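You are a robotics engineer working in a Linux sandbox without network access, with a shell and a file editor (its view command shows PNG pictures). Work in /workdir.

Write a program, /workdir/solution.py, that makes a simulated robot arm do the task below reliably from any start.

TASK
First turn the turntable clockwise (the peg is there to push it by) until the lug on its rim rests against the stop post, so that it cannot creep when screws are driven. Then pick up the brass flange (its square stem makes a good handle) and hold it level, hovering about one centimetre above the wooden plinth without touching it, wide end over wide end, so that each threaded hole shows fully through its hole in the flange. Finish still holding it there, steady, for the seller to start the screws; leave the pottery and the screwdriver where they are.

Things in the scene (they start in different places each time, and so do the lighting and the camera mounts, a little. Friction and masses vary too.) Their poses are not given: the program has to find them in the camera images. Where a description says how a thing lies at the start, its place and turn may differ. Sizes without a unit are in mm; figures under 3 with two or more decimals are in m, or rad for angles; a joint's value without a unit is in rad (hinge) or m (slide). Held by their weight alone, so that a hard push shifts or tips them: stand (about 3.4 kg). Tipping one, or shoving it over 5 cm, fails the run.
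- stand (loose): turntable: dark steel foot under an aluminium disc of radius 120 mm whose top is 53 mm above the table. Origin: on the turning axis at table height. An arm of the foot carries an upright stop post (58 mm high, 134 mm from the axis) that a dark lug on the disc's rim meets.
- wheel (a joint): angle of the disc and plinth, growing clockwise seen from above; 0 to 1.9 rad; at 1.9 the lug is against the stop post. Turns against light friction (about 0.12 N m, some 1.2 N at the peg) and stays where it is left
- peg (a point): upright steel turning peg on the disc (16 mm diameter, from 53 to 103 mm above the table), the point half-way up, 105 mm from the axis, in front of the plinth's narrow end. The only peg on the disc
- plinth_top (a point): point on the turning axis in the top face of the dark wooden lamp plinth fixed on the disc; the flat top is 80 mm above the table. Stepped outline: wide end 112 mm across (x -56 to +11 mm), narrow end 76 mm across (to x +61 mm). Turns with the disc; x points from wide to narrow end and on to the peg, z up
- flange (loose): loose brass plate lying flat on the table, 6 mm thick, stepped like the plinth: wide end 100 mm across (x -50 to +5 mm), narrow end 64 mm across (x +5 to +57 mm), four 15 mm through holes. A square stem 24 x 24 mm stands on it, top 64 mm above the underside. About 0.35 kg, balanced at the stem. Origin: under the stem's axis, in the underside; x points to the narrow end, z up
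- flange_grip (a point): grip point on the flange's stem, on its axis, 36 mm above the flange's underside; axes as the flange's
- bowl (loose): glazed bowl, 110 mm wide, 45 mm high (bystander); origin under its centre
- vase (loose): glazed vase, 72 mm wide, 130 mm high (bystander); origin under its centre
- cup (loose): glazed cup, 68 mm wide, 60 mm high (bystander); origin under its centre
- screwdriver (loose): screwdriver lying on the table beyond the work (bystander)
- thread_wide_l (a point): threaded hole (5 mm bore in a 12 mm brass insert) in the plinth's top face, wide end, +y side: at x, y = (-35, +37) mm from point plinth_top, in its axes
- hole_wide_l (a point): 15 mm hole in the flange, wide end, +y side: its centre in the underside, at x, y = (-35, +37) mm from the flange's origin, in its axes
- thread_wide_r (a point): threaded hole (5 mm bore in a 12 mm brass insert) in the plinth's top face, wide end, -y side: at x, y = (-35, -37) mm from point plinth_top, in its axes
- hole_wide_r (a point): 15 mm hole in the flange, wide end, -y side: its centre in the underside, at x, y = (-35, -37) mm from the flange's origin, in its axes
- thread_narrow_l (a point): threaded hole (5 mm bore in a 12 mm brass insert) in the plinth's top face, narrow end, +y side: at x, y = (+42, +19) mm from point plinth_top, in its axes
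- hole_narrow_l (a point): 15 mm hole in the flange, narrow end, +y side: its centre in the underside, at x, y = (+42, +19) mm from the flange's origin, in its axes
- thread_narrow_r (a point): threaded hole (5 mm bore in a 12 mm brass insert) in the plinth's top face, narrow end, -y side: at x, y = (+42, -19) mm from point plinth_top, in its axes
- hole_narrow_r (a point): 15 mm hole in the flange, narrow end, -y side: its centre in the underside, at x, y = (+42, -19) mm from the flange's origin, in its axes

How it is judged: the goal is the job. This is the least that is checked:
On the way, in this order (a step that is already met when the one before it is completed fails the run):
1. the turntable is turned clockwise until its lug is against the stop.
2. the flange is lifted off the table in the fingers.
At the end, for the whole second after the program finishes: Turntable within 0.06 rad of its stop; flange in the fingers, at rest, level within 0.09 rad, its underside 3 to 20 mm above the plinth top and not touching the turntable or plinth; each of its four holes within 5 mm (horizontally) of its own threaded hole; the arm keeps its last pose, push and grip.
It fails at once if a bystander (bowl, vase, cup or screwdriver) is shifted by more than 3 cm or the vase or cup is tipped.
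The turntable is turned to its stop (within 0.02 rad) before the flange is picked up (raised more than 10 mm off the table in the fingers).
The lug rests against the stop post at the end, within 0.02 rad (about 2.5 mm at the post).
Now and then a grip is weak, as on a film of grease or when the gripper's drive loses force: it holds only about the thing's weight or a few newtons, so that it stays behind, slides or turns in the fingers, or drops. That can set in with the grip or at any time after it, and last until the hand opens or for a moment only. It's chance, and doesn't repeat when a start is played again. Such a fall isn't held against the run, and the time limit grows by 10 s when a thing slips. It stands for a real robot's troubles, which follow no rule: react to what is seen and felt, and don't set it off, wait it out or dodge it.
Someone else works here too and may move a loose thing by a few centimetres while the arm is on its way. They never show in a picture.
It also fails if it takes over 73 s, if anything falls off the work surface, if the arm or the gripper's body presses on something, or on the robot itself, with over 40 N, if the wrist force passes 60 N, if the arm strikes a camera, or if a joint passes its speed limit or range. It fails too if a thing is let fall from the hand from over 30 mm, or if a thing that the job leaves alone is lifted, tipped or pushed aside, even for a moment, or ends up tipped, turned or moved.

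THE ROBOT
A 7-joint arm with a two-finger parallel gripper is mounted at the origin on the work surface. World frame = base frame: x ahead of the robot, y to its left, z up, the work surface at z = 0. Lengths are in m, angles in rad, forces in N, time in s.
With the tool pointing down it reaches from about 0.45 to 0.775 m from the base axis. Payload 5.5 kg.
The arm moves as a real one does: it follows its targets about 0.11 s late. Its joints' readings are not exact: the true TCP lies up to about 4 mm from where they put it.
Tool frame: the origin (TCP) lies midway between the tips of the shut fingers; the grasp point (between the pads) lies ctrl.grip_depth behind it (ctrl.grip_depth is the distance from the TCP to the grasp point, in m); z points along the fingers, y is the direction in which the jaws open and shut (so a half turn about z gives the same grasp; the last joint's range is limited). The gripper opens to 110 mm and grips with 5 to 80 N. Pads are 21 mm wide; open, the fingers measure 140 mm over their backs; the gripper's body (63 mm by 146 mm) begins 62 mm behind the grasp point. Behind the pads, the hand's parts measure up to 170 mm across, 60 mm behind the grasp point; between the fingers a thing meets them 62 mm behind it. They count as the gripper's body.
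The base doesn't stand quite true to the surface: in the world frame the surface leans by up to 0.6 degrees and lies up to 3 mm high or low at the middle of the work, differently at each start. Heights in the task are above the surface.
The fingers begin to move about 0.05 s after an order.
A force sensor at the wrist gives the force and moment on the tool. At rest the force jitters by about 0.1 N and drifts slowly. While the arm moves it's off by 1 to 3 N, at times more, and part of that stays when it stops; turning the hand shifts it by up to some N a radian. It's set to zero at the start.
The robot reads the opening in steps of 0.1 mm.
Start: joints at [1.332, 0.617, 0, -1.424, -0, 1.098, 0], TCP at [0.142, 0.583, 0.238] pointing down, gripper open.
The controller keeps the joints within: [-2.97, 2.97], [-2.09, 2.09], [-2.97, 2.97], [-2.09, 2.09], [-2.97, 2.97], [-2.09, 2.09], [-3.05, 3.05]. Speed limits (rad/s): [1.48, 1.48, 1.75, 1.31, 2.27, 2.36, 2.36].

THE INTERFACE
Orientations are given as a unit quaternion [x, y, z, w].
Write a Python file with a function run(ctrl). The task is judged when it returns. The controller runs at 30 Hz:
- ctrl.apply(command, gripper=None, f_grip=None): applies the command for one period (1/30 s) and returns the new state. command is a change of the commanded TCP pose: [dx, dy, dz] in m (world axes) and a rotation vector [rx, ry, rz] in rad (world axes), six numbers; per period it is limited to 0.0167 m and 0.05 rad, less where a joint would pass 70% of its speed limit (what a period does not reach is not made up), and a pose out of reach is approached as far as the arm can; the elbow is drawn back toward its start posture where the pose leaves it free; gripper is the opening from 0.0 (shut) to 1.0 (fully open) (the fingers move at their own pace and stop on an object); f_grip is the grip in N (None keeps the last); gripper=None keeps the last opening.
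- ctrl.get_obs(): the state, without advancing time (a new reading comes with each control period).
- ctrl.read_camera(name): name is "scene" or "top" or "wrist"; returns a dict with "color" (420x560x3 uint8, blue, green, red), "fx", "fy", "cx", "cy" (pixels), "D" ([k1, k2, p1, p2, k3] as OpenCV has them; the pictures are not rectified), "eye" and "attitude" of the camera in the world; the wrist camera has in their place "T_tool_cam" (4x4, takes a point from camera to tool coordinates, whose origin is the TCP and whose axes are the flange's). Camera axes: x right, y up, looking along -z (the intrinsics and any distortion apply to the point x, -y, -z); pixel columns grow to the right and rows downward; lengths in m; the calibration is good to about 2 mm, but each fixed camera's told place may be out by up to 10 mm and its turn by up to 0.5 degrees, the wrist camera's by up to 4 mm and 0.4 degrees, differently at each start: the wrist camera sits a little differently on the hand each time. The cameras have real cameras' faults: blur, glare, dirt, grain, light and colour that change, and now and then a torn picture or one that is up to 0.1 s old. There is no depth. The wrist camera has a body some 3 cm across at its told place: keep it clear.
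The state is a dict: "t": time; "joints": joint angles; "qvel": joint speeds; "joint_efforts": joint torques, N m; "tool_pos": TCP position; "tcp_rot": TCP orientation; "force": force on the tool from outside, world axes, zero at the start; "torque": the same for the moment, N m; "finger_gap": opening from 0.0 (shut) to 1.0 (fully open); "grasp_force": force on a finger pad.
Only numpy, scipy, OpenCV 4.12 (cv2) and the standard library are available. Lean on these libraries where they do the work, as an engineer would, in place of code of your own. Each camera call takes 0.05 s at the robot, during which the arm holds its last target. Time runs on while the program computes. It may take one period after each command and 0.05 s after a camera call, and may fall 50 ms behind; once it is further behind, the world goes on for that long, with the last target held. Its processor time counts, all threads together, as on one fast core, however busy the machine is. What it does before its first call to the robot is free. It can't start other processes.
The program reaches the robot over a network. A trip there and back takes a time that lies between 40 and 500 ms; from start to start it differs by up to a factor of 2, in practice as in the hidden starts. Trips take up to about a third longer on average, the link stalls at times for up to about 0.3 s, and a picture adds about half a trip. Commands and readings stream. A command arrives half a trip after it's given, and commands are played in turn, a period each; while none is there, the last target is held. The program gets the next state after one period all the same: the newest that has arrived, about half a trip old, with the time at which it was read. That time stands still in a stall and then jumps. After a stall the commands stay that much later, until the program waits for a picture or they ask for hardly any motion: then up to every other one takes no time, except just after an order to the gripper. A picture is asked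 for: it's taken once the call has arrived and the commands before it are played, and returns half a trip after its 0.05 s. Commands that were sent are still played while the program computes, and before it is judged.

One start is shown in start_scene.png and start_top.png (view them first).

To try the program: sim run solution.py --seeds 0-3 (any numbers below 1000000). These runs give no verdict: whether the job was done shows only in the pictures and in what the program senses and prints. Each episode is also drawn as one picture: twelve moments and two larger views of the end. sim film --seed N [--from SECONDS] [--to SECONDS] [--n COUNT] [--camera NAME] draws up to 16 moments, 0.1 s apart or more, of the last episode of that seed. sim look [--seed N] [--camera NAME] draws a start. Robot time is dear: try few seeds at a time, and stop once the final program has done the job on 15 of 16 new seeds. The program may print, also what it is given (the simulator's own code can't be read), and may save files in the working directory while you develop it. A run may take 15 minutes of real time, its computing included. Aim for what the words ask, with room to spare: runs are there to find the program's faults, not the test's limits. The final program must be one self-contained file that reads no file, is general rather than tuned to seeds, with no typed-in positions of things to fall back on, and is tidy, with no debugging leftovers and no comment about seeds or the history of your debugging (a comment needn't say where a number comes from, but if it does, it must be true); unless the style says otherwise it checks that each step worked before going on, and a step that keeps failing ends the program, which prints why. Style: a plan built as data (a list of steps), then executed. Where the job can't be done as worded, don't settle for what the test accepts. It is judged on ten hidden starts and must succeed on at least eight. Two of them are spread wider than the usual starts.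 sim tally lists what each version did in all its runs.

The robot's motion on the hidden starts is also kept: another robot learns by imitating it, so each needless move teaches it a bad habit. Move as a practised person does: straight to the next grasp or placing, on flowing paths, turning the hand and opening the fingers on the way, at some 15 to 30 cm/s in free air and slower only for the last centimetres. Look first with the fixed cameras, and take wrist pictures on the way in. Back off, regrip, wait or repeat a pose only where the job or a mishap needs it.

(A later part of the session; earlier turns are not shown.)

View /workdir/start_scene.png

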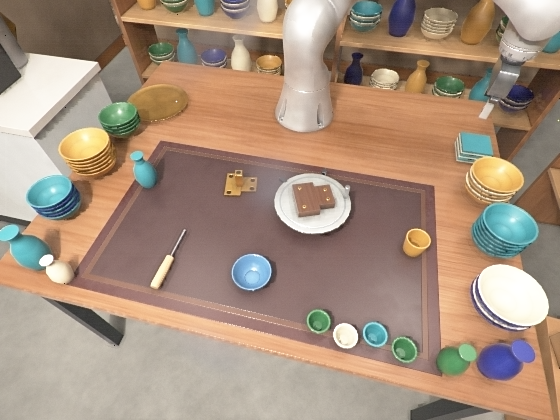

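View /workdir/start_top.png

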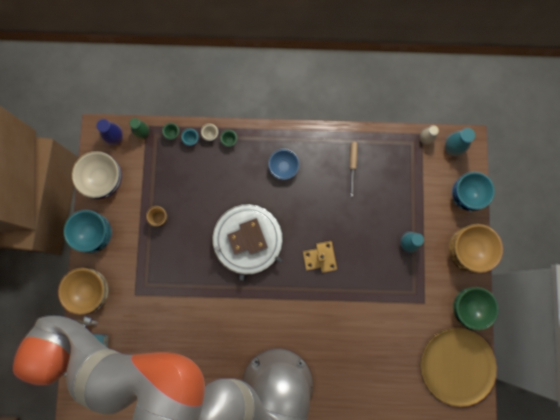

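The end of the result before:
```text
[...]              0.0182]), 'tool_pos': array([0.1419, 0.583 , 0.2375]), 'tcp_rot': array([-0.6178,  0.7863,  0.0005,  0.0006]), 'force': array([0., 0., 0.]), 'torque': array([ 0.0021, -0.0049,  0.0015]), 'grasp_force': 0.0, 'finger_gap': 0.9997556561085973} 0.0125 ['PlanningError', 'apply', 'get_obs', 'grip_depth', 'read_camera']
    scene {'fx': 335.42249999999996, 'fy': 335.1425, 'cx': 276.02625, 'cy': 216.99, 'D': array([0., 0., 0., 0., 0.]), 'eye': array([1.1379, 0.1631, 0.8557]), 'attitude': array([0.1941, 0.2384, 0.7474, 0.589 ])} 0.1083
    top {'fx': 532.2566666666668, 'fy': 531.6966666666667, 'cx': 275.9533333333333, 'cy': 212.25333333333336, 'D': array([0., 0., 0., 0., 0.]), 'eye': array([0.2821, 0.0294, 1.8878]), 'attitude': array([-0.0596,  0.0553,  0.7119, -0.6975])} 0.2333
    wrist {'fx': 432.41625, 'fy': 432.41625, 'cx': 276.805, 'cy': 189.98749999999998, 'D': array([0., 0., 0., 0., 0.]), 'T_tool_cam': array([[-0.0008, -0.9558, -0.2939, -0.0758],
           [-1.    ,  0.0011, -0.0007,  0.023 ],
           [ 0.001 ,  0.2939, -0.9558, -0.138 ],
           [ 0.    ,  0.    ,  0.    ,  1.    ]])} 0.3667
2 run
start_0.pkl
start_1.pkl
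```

```bash
cd /workdir; cat > util.py <<'E'
import numpy as np,cv2,pickle
from scipy.spatial.transform import Rotation as Rot
def proj(c,R,eye,P):
    q=(P-eye)@R
    return np.stack([c['cx']+c['fx']*q[...,0]/-q[...,2], c['cy']+c['fy']*-q[...,1]/-q[...,2]],-1)
def rect(c,z,x0=.3,x1=.85,y0=-.5,y1=.5,s=.001):
    R=Rot.from_quat(c['attitude']).as_matrix()
    X,Y=np.meshgrid(np.arange(x1,x0,-s),np.arange(y1,y0,-s),indexing='ij')
    uv=proj(c,R,c['eye'],np.stack([X,Y,0*X+z],-1)).astype('f4')
    return cv2.remap(c['color'],uv[...,0],uv[...,1],cv2.INTER_CUBIC)
E
python3 -c "
from util import *
rows=[]
for k in range(2):
    d=pickle.load(open(f'data/start_{k}.pkl','rb'))
    rows.append(np.hstack([rect(d[n],.053) for n in ['top','scene']]))
cv2.imwrite('m.png',np.vstack(rows))"
```

View /workdir/m.png

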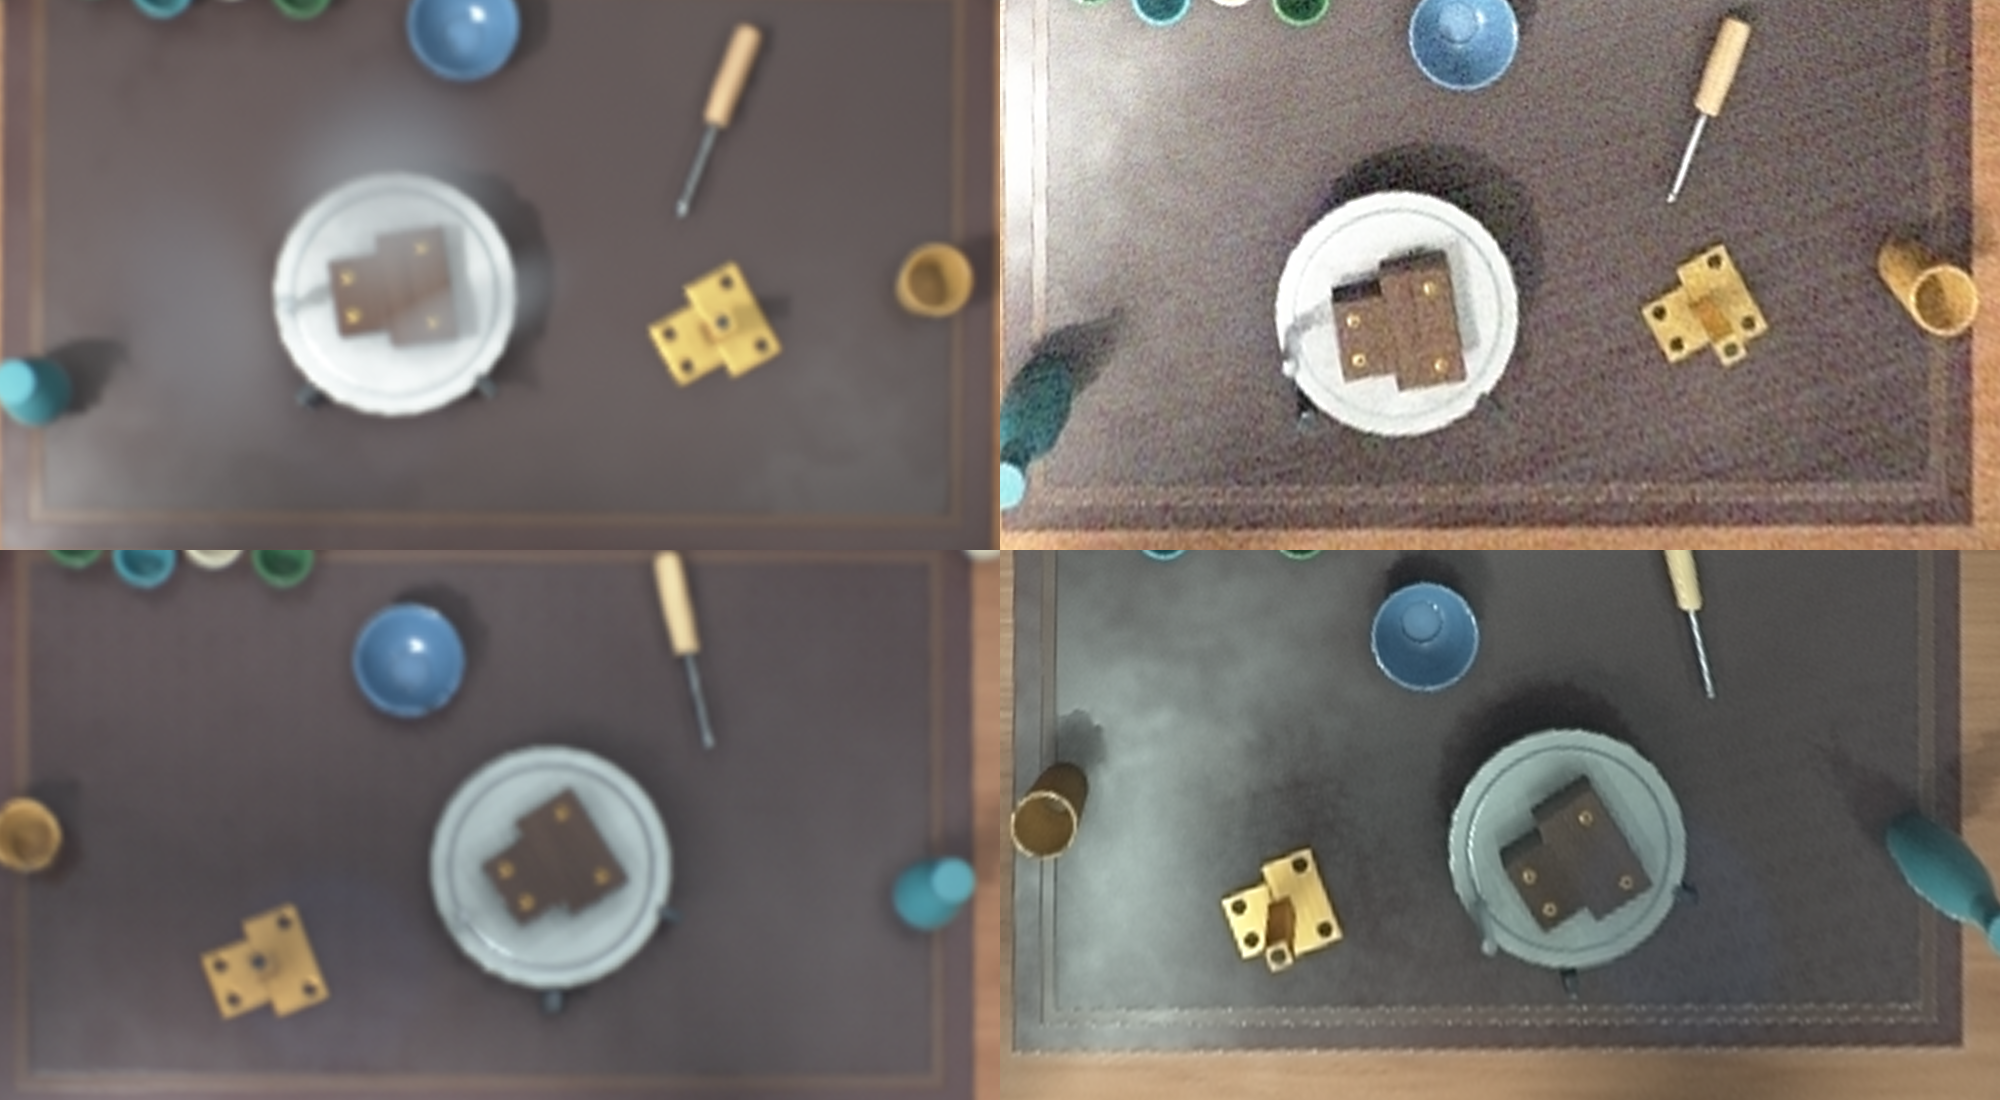

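```bash
cd /workdir; mkdir -p looks; for s in $(seq 0 39); do for c in top scene; do f=$(sim look --seed $s --camera $c | awk '{print $2}'); mv $f looks/${c}_$s.png; done; done; python3 -c "
import cv2,numpy as np
im=[cv2.imread(f'looks/top_{i}.png')[100:320,110:450] for i in range(4,40)]
cv2.imwrite('m.png',np.vstack([np.hstack(im[6*k:6*k+6]) for k in range(6)]))"
```

View /workdir/m.png

```bash
cd /workdir; cat > probe2.py <<'E'
import pickle,numpy as np,time,os
from scipy.spatial.transform import Rotation as Rot
def down(az):
    c,s=np.cos(az),np.sin(az)
    return Rot.from_matrix(np.array([[-c,-s,0],[-s,c,0],[0,0,-1.]]))
def run(ctrl):
    np.set_printoptions(precision=4,suppress=True,linewidth=200)
    o=ctrl.get_obs(); st={'p':o['tool_pos'].copy(),'R':Rot.from_quat(o['tcp_rot'])}
    log=[];pics=[]
    def go(p,az,T,g=None):
        p=np.array(p);n=int(T*30);dp=p-st['p'];dr=(down(az)*st['R'].inv()).as_rotvec()
        s=(1-np.cos(np.linspace(0,np.pi,n+1)))/2
        for a,b in zip(np.diff(s),s[1:]):
            o=ctrl.apply(np.r_[dp*a,dr*a],g);log.append((o,st['p']+dp*b))
        st['p']=p;st['R']=down(az)
        for i in range(8): o=ctrl.apply(np.zeros(6));log.append((o,p))
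        c=ctrl.read_camera('wrist');o=ctrl.get_obs();pics.append((c,o))
        print(o['t'],o['tool_pos']-p,(Rot.from_quat(o['tcp_rot'])*down(az).inv()).as_rotvec(),o['joints'],o['force'],o['finger_gap'])
    go([.53,.17,.25],.1,2.8,0)
    go([.555,.06,.16],0,1.0)
    go([.55,.105,.12],0,.6,.218)
    go([.53,-.22,.16],0,1.8,.55)
    go([.53,-.22,.085],.4,.8,.55)
    pickle.dump((pics,log),open('/workdir/data/probe2.pkl','wb'))
E
sim run probe2.py --seeds 0; python3 -c "
from util import *
p,l=pickle.load(open('data/probe2.pkl','rb'))
im=[c['color'] for c,o in p];im.append(im[0]*0)
cv2.imwrite('m2.png',cv2.resize(np.vstack([np.hstack(im[:2]),np.hstack(im[2:4]),np.hstack(im[4:])]),None,fx=1.5,fy=1.5,interpolation=cv2.INTER_CUBIC))"
```

View /workdir/m2.png

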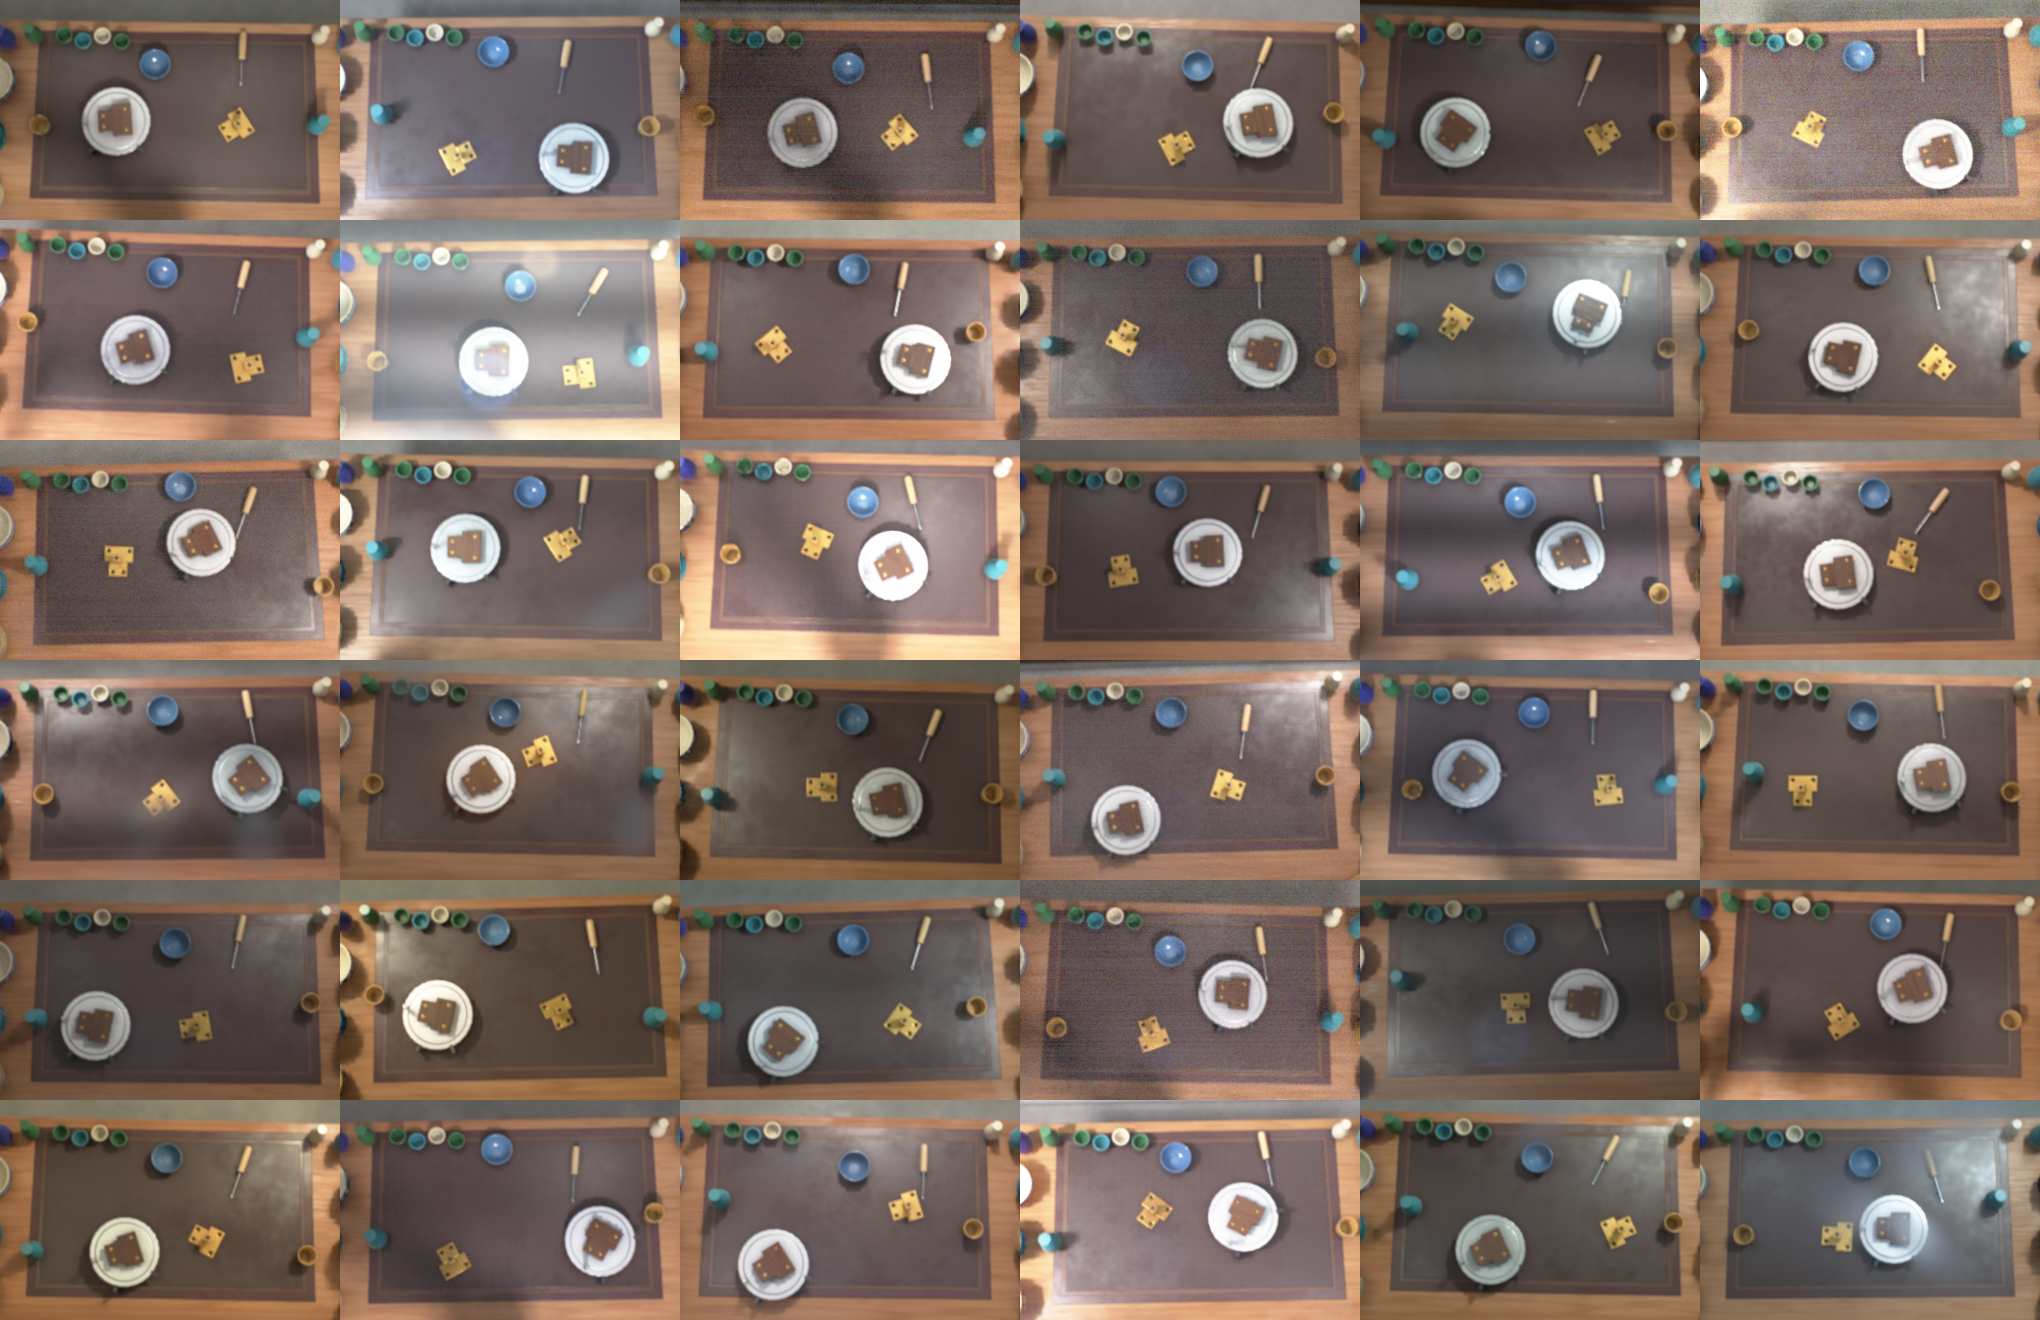

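```text
seed 0: ran (10.27 s)
  peaks (forces smoothed over 0.04 s; joint_speed as a share of its limit): {'wrist_N': 1.65, 'joint_speed': 0.36}
  printed:
    3.2 [ 0. -0. -0.] [-0.  0.  0.] [ 0.4838  0.5231 -0.2425 -1.5604  0.1368  1.0749  0.1073] [ 0.6611 -0.2661 -0.2503] 0.004380090497737557
    4.5833 [-0. -0. -0.] [-0.  0. -0.] [ 0.2296  0.6424 -0.1707 -1.6238  0.1317  0.8867  0.0088] [ 0.2998 -0.4645 -0.5131] 0.004380090497737557
    5.5583 [-0. -0. -0.] [-0.  0.  0.] [ 0.2712  0.7057 -0.1159 -1.6333  0.1039  0.8087  0.1109] [ 0.5819 -0.5236 -0.1559] 0.21790950226244343
    7.7667 [ 0. -0. -0.] [-0. -0. -0.] [-0.3423  0.6663 -0.0734 -1.5712  0.0576  0.9063 -0.4356] [ 0.9066 -0.2029 -0.2135] 0.5497013574660633
    8.9417 [-0.  0. -0.] [ 0.  0. -0.] [-0.413   0.7852  0.0281 -1.5917 -0.0286  0.7651 -0.7725] [ 0.4388 -0.2253 -0.0684] 0.5497013574660633
seed 0 drawn, picture: /workdir/pics/film_3_0.png
1 run
```

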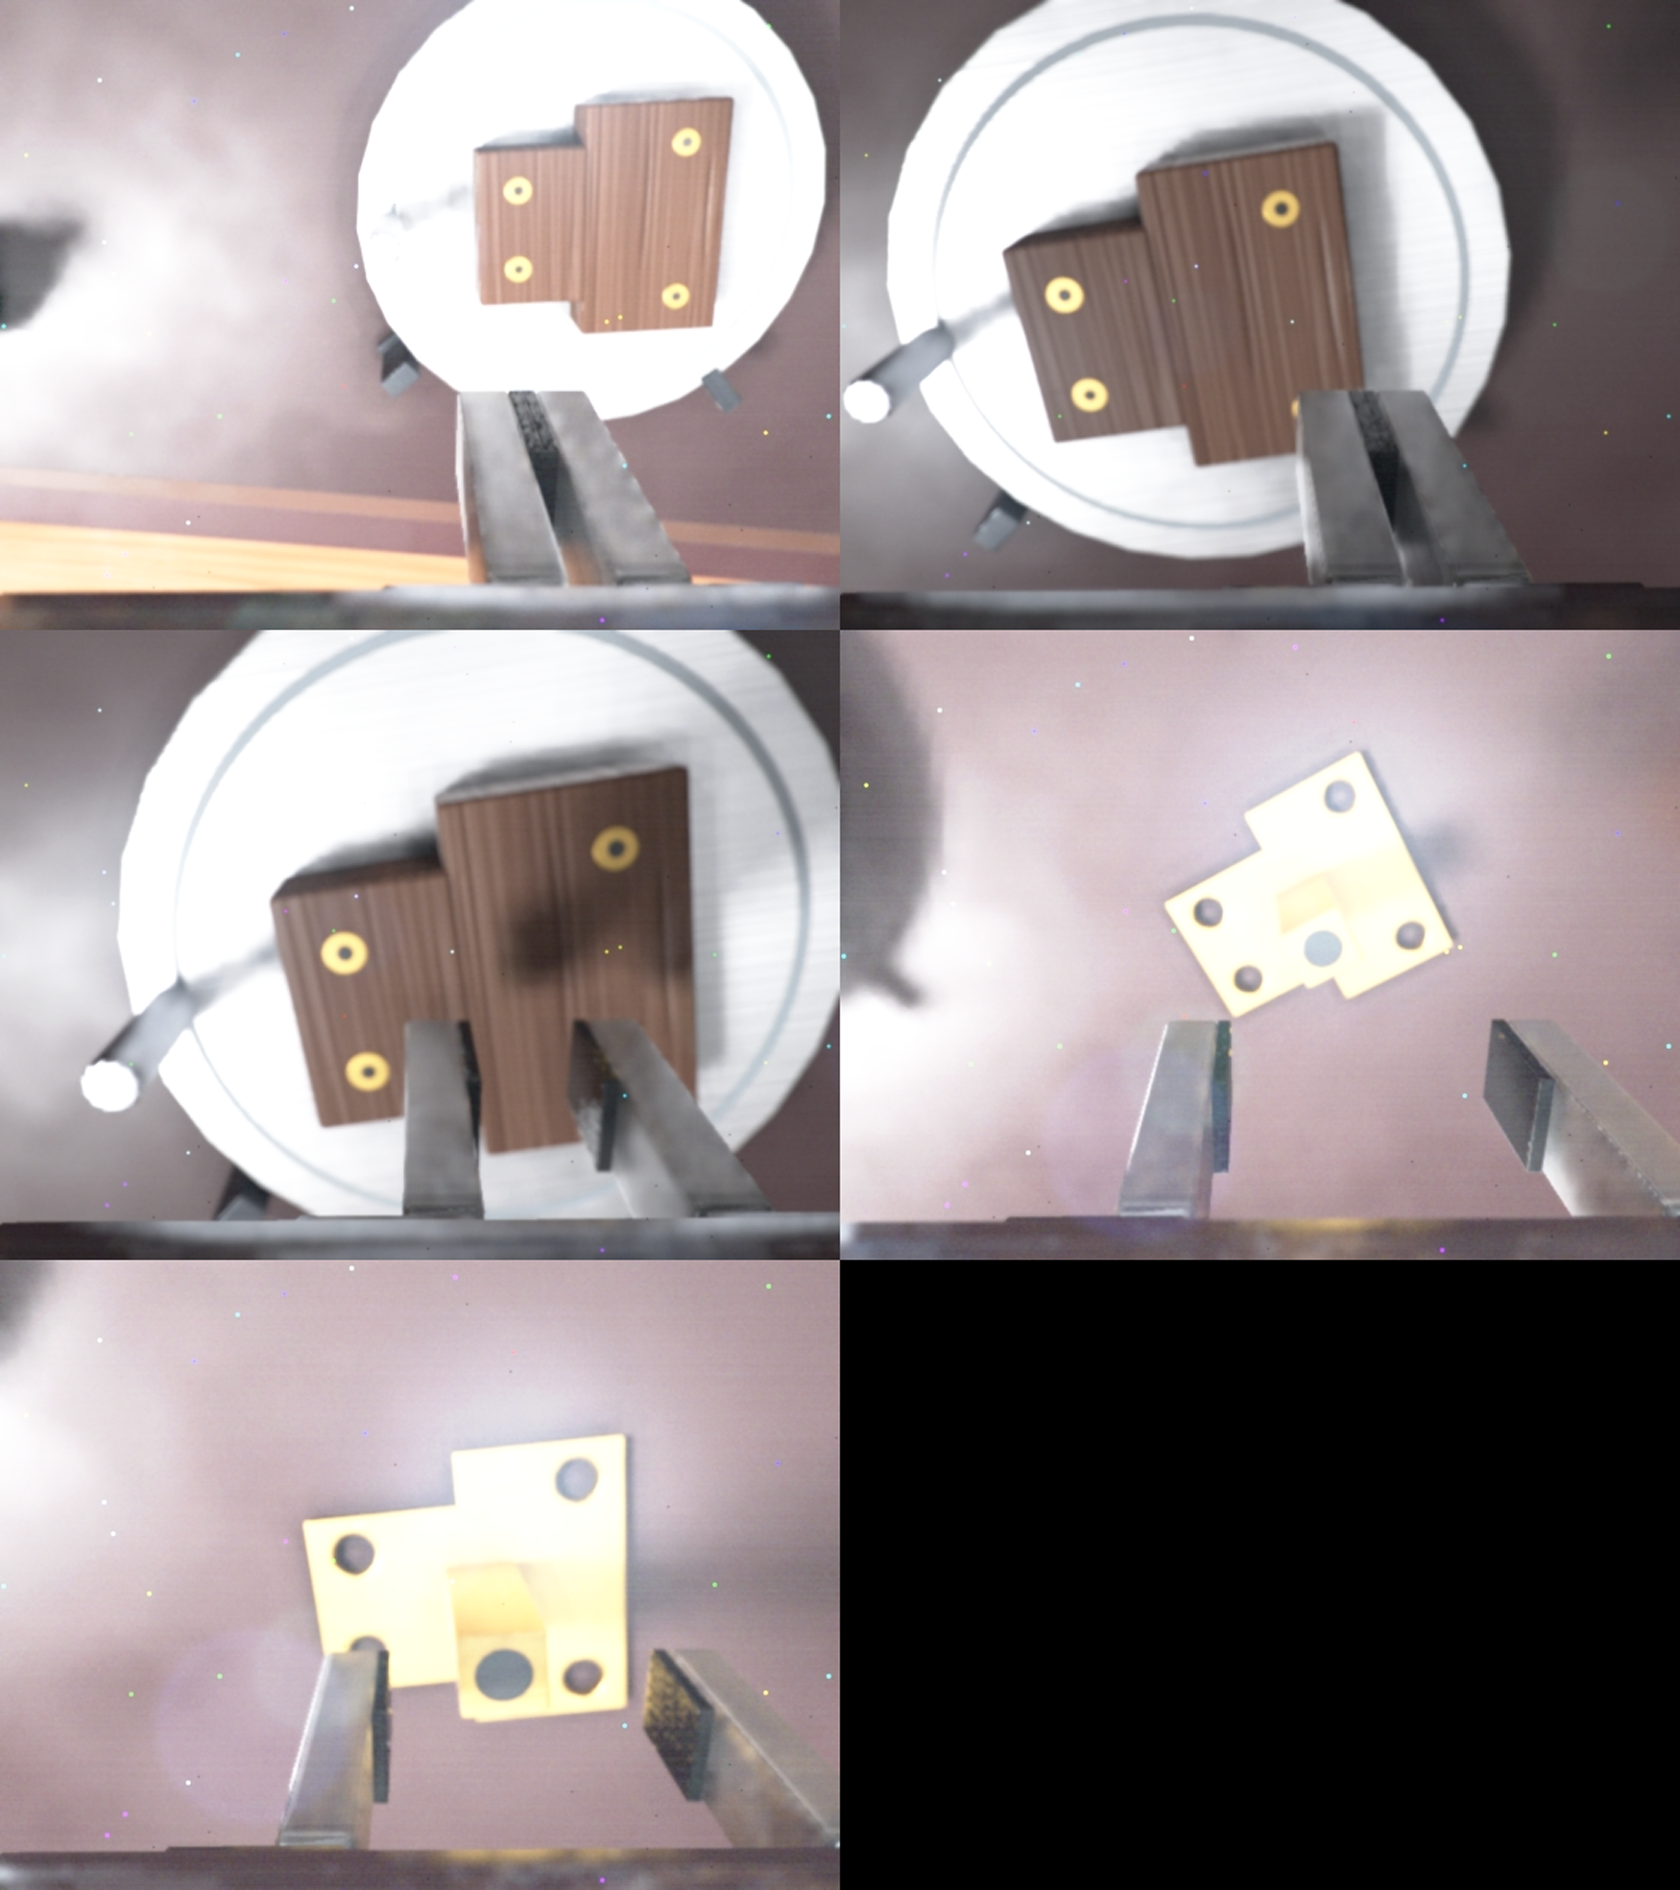

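```bash
cd /workdir; cat > vis.py <<'E'
from collections import namedtuple
from dataclasses import dataclass
from typing import Callable, Optional

import cv2
import numpy as np
from scipy.spatial.transform import Rotation

cv2.setNumThreads(1)

# ---------------------------------------------------------------- shapes (m, rad)
MM = 1e-3
DISC_RADIUS, DISC_TOP, PLINTH_TOP = 0.120, 0.053, 0.080
PEG_ORBIT, PEG_RADIUS, PEG_TOP = 0.105, 0.008, 0.103
POST_ORBIT, POST_HALF, POST_TOP = 0.134, 0.006, 0.058
PLATE, STEM_HALF, STEM_TOP, GRIP_HEIGHT = 0.006, 0.012, 0.064, 0.036
HOLES = MM * np.array([[-35, 37, 0], [-35, -37, 0], [42, 19, 0], [42, -19, 0]])
FLANGE_BOXES = MM * np.array([[[-50, -50, 0], [5, 50, 6]],
                              [[5, -32, 0], [57, 32, 6]],
                              [[-12, -12, 6], [12, 12, 64]]])
UP = np.array([0.0, 0.0, 1.0])


def wrap(angle):
    return (angle + np.pi) % (2 * np.pi) - np.pi


def heading(angle):
    """Horizontal unit vector(s) at the given angle(s) from x."""
    return np.stack([np.cos(angle), np.sin(angle), np.zeros_like(angle)], -1)


def frame(position=(0, 0, 0), rotvec=(0, 0, 0)):
    pose = np.eye(4)
    pose[:3, :3] = Rotation.from_rotvec(rotvec).as_matrix()
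    pose[:3, 3] = position
    return pose


def carry_points(pose, points):
    return points @ pose[:3, :3].T + pose[:3, 3]


def yaw_of(pose):
    return np.arctan2(pose[1, 0], pose[0, 0])


def tilt_of(pose):
    return np.arccos(np.clip(pose[2, 2], -1, 1))


# ---------------------------------------------------------------- edge models
# One row per edge sample. `normal` points out of the face; `bright` and `yellow` tell whether the
# face is more (+1) or less (-1) so than its surroundings; `wall` is the drop below the edge.
EDGE = np.dtype([("point", float, 3), ("normal", float, 3), ("bright", float),
                 ("yellow", float), ("wall", float)])


def edges(points, normals, bright, yellow, wall):
    rows = np.zeros(len(points), EDGE)
    rows["point"], rows["normal"] = points, normals
    rows["bright"], rows["yellow"], rows["wall"] = bright, yellow, wall
    return rows


def ring(centre, radius, count, outward=1, **look):
    spokes = heading(np.arange(count) * 2 * np.pi / count)
    return edges(centre + radius * spokes, outward * spokes, **look)


def stepped_outline(back, step, front, wide, narrow, z, **look):
    """Edge samples of a stepped plate, sizes in mm."""
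    half = [(back, -wide / 2), (step, -wide / 2), (step, -narrow / 2), (front, -narrow / 2)]
    corners = MM * np.array([(x, y, z) for x, y in half] + [(x, -y, z) for x, y in half[::-1]])
    sides = []
    for a, b in zip(corners, np.roll(corners, -1, 0)):
        length = np.linalg.norm(b - a)
        along = (b - a) / length
        stations = np.linspace(2.5 * MM, length - 2.5 * MM, int(length / (3 * MM)))
        sides.append(edges(a + stations[:, None] * along, np.cross(along, UP), **look))
    return np.concatenate(sides)


TURNTABLE = np.concatenate(
    [stepped_outline(-56, 11, 61, 112, 76, 0, bright=-1, yellow=1, wall=PLINTH_TOP - DISC_TOP),
     ring((DISC_TOP - PLINTH_TOP) * UP, DISC_RADIUS, 90, bright=1, yellow=0, wall=0.01)]
    + [ring(hole, 6 * MM, 16, bright=1, yellow=1, wall=0) for hole in HOLES])
FLANGE = np.concatenate(
    [stepped_outline(-50, 5, 57, 100, 64, 6, bright=1, yellow=1, wall=PLATE),
     ring(STEM_TOP * UP, 7 * MM, 16, outward=-1, bright=1, yellow=1, wall=0)]
    + [ring(hole + PLATE * UP, 7.5 * MM, 20, outward=-1, bright=1, yellow=1, wall=PLATE)
       for hole in HOLES])

# pose: 4x4; quality: share of the edges in view that were found; found: how many those are
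Fit = namedtuple("Fit", "pose quality found")


# ---------------------------------------------------------------- vision
class View:
    """One picture with its camera pose and the boxes known to block the view."""

    def __init__(self, shot, camera, blockers=(), rows=None):
        self.camera, self.blockers = camera, list(blockers)
        self.focal = np.array([shot["fx"], shot["fy"]])
        self.centre = np.array([shot["cx"], shot["cy"]])
        image = cv2.medianBlur(shot["color"], 3)
        if np.any(shot["D"]):
            matrix = np.array([[shot["fx"], 0, shot["cx"]], [0, shot["fy"], shot["cy"]], [0, 0, 1]])
            image = cv2.undistort(image, matrix, np.asarray(shot["D"], float))
        self.size = np.array([image.shape[1], rows or image.shape[0]])
        mix = np.float32([[0, 0.5, 0.5], [-1, 0.5, 0.5], [0, -1, 1]])     # bright, yellow, red
        self.image = cv2.GaussianBlur(cv2.transform(np.float32(image), mix), (0, 0), 0.8)

    def project(self, points):
        local = (points - self.camera[:3, 3]) @ self.camera[:3, :3]
        return self.centre + self.focal * local[..., :2] * (1, -1) / np.maximum(-local[..., 2:], 1e-3)

    def sample(self, pixels):
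        return cv2.remap(self.image, np.float32(pixels), None, cv2.INTER_LINEAR,
                         borderMode=cv2.BORDER_REPLICATE)

    def sees(self, points, blockers=()):
        pixels = self.project(points)
        seen = np.all((pixels > 3) & (pixels < self.size - 4), -1)
        for pose, low, high in [*self.blockers, *blockers]:
            inverse = np.linalg.inv(pose)
            eye = carry_points(inverse, self.camera[:3, 3])
            ray = carry_points(inverse, points) - eye + 1e-12
            near, far = (low - eye) / ray, (high - eye) / ray
            enter = np.minimum(near, far).max(-1)
            seen &= (enter > np.maximum(near, far).min(-1)) | (enter > 0.999)
        return seen

    def search(self, model, base, reach, yaws, cell, tint=0.0):
        """Best match of a model slid by +-reach and turned by `yaws` in the plane of `base`.

        Returns (score, pose); the score compares edge directions, whatever the contrast."""
        size = np.abs(np.linalg.norm(model["point"][:, :2], axis=1)).max()
        half = int(size / cell) + 2
        span = (np.broadcast_to(reach, 2) / cell).astype(int)
        x, y = np.meshgrid(*[np.arange(-n - half, n + half + 1) * cell for n in span])
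        levels, level = np.unique(model["point"][:, 2].round(4), return_inverse=True)
        fields = []
        for z in levels:
            grid = carry_points(base, np.dstack([x, y, np.full_like(x, z)]))
            patch = self.sample(self.project(grid))
            patch = cv2.GaussianBlur(patch[..., 0] + tint * patch[..., 1], (0, 0), 0.8)
            slope = np.dstack([cv2.Sobel(patch, -1, 1, 0), cv2.Sobel(patch, -1, 0, 1)]) / 8
            seen = cv2.erode(np.uint8(self.sees(grid)), None)
            fields.append(slope * (seen / np.sqrt((slope ** 2).sum(-1) + 4 ** 2))[..., None])
        field = np.float32(np.dstack(fields))
        best = (-np.inf, base)
        for yaw in yaws:
            turn = frame(rotvec=yaw * UP)
            column, row = np.rint(carry_points(turn, model["point"])[:, :2] / cell).astype(int).T + half
            template = np.zeros((2 * half + 1, 2 * half + 1, len(levels), 2), np.float32)
            np.add.at(template, (row, column, level),
                      -model["bright"][:, None] * carry_points(turn, model["normal"])[:, :2])
            match = cv2.matchTemplate(field, template.reshape(2 * half + 1, 2 * half + 1, -1), cv2.TM_CCORR)
            _, score, _, place = cv2.minMaxLoc(match)
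            if score / len(model) > best[0]:
                best = (score / len(model), base @ frame([*(place - span) * cell, 0], yaw * UP))
        return best

    def fit(self, model, guess, spread, widths=(8, 5, 3, 3)):
        """Draw a model onto the picture's edges, starting from `guess`.

        `spread` is the trust in the guess: x, y, z and three turns, in the guess's axes.
        A seventh unknown takes up the blooming of bright faces."""
        state, prior = np.zeros(7), np.diag(1 / np.append(spread, 0.5) ** 2)
        pose = guess
        for width in widths:
            own = [(pose, *(FLANGE_BOXES[2] + [[-MM, -MM, 0], [MM, MM, -MM]]))] if model is FLANGE else []
            points = carry_points(pose, model["point"])
            pixels = self.project(points)
            along = self.project(carry_points(pose, model["point"] + MM * np.cross(UP, model["normal"]))) - pixels
            across = along[:, ::-1] * (1, -1) / np.linalg.norm(along, axis=1)[:, None]
            outward = self.project(carry_points(pose, model["point"] + MM * model["normal"])) - pixels
            across *= np.sign((across * outward).sum(1))[:, None]
            foot = self.project(carry_points(pose, model["point"] - model["wall"][:, None] * UP))
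            usable = self.sees(points, own) & (((foot - pixels) * across).sum(1) < 1.5)
            if usable.sum() < 12:
                return Fit(pose, 0.0, 0)
            part, pixels, across = model[usable], pixels[usable], across[usable]
            offset, strength = self._find_edges(part, pixels, across, width)
            target = pixels + offset[:, None] * across

            def residual(x):
                moved = self.project(carry_points(guess @ frame(x[:3], x[3:6]), part["point"]))
                return ((moved - target) * across).sum(1) + x[6] * part["bright"]

            error = residual(state)
            jacobian = np.stack([(residual(state + d) - error) / 1e-5 for d in 1e-5 * np.eye(7)], 1)
            step = np.zeros(7)
            for scale in np.geomspace(width / 2, max(width / 6, 0.6), 5):
                weight = np.clip(strength / 6, 0, 1) / (1 + ((error + jacobian @ step) / scale) ** 2) ** 2
                normal = jacobian.T * weight
                step = -np.linalg.solve(normal @ jacobian + prior, normal @ error + prior @ state)
            state = state + step
            pose = guess @ frame(state[:3], state[3:6])
        found = (np.abs(residual(state)) < 1.2) & (strength > 2.5)
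        self.dbg = (target, found, state)
        return Fit(pose, found.mean(), int(found.sum()))

    def _find_edges(self, model, pixels, across, width):
        """Offset (pixels) and strength of the best edge of the right sense across each sample."""
        steps = np.arange(-width - 2, width + 3)
        profile = self.sample(pixels[:, None] + steps[:, None] * across[:, None])
        fall = (profile[:, :-2] - profile[:, 2:]) / 2
        response = np.hypot(np.maximum(fall[..., 0] * model["bright"][:, None], 0),
                            np.maximum(fall[..., 1] * model["yellow"][:, None], 0))
        inner = response[:, 1:-1]
        peaks = (inner >= response[:, :-2]) & (inner >= response[:, 2:])
        index = (peaks * inner * np.exp(-0.5 * (steps[2:-2] / width) ** 2)).argmax(1)
        rows = np.arange(len(pixels))
        before, peak, after = (response[rows, index + k] for k in range(3))
        shift = np.clip(0.5 * (after - before) / np.maximum(2 * peak - before - after, 1e-6), -0.5, 0.5)
        return index - width + shift, peak * peaks[rows, index]


def fixed_view(shot):
    return View(shot, frame(shot["eye"], Rotation.from_quat(shot["attitude"]).as_rotvec()))


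def wrist_view(shot, tool, gap):
    fingers = [(tool, np.array([-0.014, min(a, b), -0.075]), np.array([0.014, max(a, b), 0.003]))
               for a, b in np.outer([1, -1], [gap / 2 - 0.004, gap / 2 + 0.019])]
    return View(shot, tool @ shot["T_tool_cam"], fingers, rows=382)
E
cat > t1.py <<'E'
from vis import *
import pickle,time
np.set_printoptions(precision=4,suppress=True,linewidth=200)
def draw(v,shot,model,f,s=2):
    im=cv2.resize(shot['color'],None,fx=s,fy=s,interpolation=cv2.INTER_CUBIC)
    P=carry_points(f.pose,model['point'])
    for p,ok in zip(v.project(P),v.sees(P)): cv2.circle(im,tuple(np.int32((p+.5)*s)),1,(255,0,0) if ok else (255,255,0),-1)
    if hasattr(v,'dbg'):
      for p,ok in zip(*v.dbg[:2]): cv2.circle(im,tuple(np.int32((p+.5)*s)),1,(0,200,0) if ok else (0,0,255),-1)
    return im
def toolpose(o): return frame(o['tool_pos'],Rotation.from_quat(o['tcp_rot']).as_rotvec())
if __name__=='__main__':
  pics,log=pickle.load(open('data/probe2.pkl','rb'))
  print([(round(o['t'],2),round(o['finger_gap'],2)) for o,_ in log[:40:2]])
  ims=[]
  for k,(c,o) in enumerate(pics):
    t=time.time();v=wrist_view(c,toolpose(o),o['finger_gap']*.11)
    m,b=(TURNTABLE,frame([.557,.105,.08],1.7*UP)) if k<3 else (FLANGE,frame([.53,-.22,0],2.1*UP))
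    s,p=v.search(m,b,.07,np.arange(-.4,.41,.08),.003);t1=time.time()
    f=v.fit(m,p,[.01,.01,.005,.01,.01,.1],(10,6,3,3))
    print(s,p[:3,3],f.pose[:3,3],yaw_of(f.pose),f.quality,f.found,v.dbg[2],t1-t,time.time()-t1)
    ims.append(draw(v,c,m,f))
    if k==0:
        a,r=np.meshgrid(np.arange(0,2.6,.002),np.arange(.16,.1,-.00025))
        P=carry_points(f.pose,heading(a)*r[...,None]+UP*(.058-.08))
        cv2.imwrite('m2.png',cv2.remap(c['color'],np.float32(v.project(P)),None,cv2.INTER_CUBIC))
  ims.append(ims[0]*0)
  cv2.imwrite('m.png',np.vstack([np.hstack(ims[i:i+2]) for i in (0,2,4)]))
E
python3 t1.py
```

View /workdir/m.png

View /workdir/m2.png

```text
[(0.02, 1.0), (0.07, 1.0), (0.15, 0.85), (0.21, 0.65), (0.27, 0.43), (0.35, 0.13), (0.42, 0.03), (0.48, 0.01), (0.55, 0.0), (0.61, 0.0), (0.68, 0.0), (0.72, 0.0), (0.82, 0.0), (0.88, 0.0), (0.95, 0.0), (1.02, 0.0), (1.07, 0.0), (1.15, 0.0), (1.21, 0.0), (1.28, 0.0)]
0.7977264805843955 [0.5511 0.1042 0.08  ] [0.5496 0.1037 0.0834] 1.7222542077353948 0.8636363636363636 190 [-0.0003  0.0015  0.0034  0.0016 -0.0174  0.0223  0.5514] 0.06261372566223145 0.005947113037109375
0.6697664762798109 [0.5511 0.1042 0.08  ] [0.55   0.1034 0.084 ] 1.7202665193421338 0.7839195979899497 156 [-0.0007  0.0011  0.004  -0.0003 -0.022   0.0203  0.1456] 0.053888559341430664 0.00545501708984375
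0.49256555657637746 [0.5511 0.1042 0.08  ] [0.5494 0.1031 0.0844] 1.7263414138259066 0.7769784172661871 108 [-0.0009  0.0018  0.0044 -0.0031 -0.0201  0.0263  0.631 ] 0.05280661582946777 0.004902839660644531
0.8894292897191541 [ 0.5207 -0.222   0.    ] [ 0.523  -0.2207  0.0068] 2.0772251830095496 0.9602272727272727 169 [-0.0001 -0.0026  0.0068  0.0007 -0.0045 -0.0228  1.1422] 0.03208756446838379 0.005206584930419922
0.7150140959641029 [ 0.5207 -0.222   0.    ] [ 0.5236 -0.2217  0.0073] 2.0767419905878057 0.8157894736842105 93 [-0.001  -0.0027  0.0073 -0.0046 -0.0017  0.0567  0.569 ] 0.03146648406982422 0.004433155059814453
```

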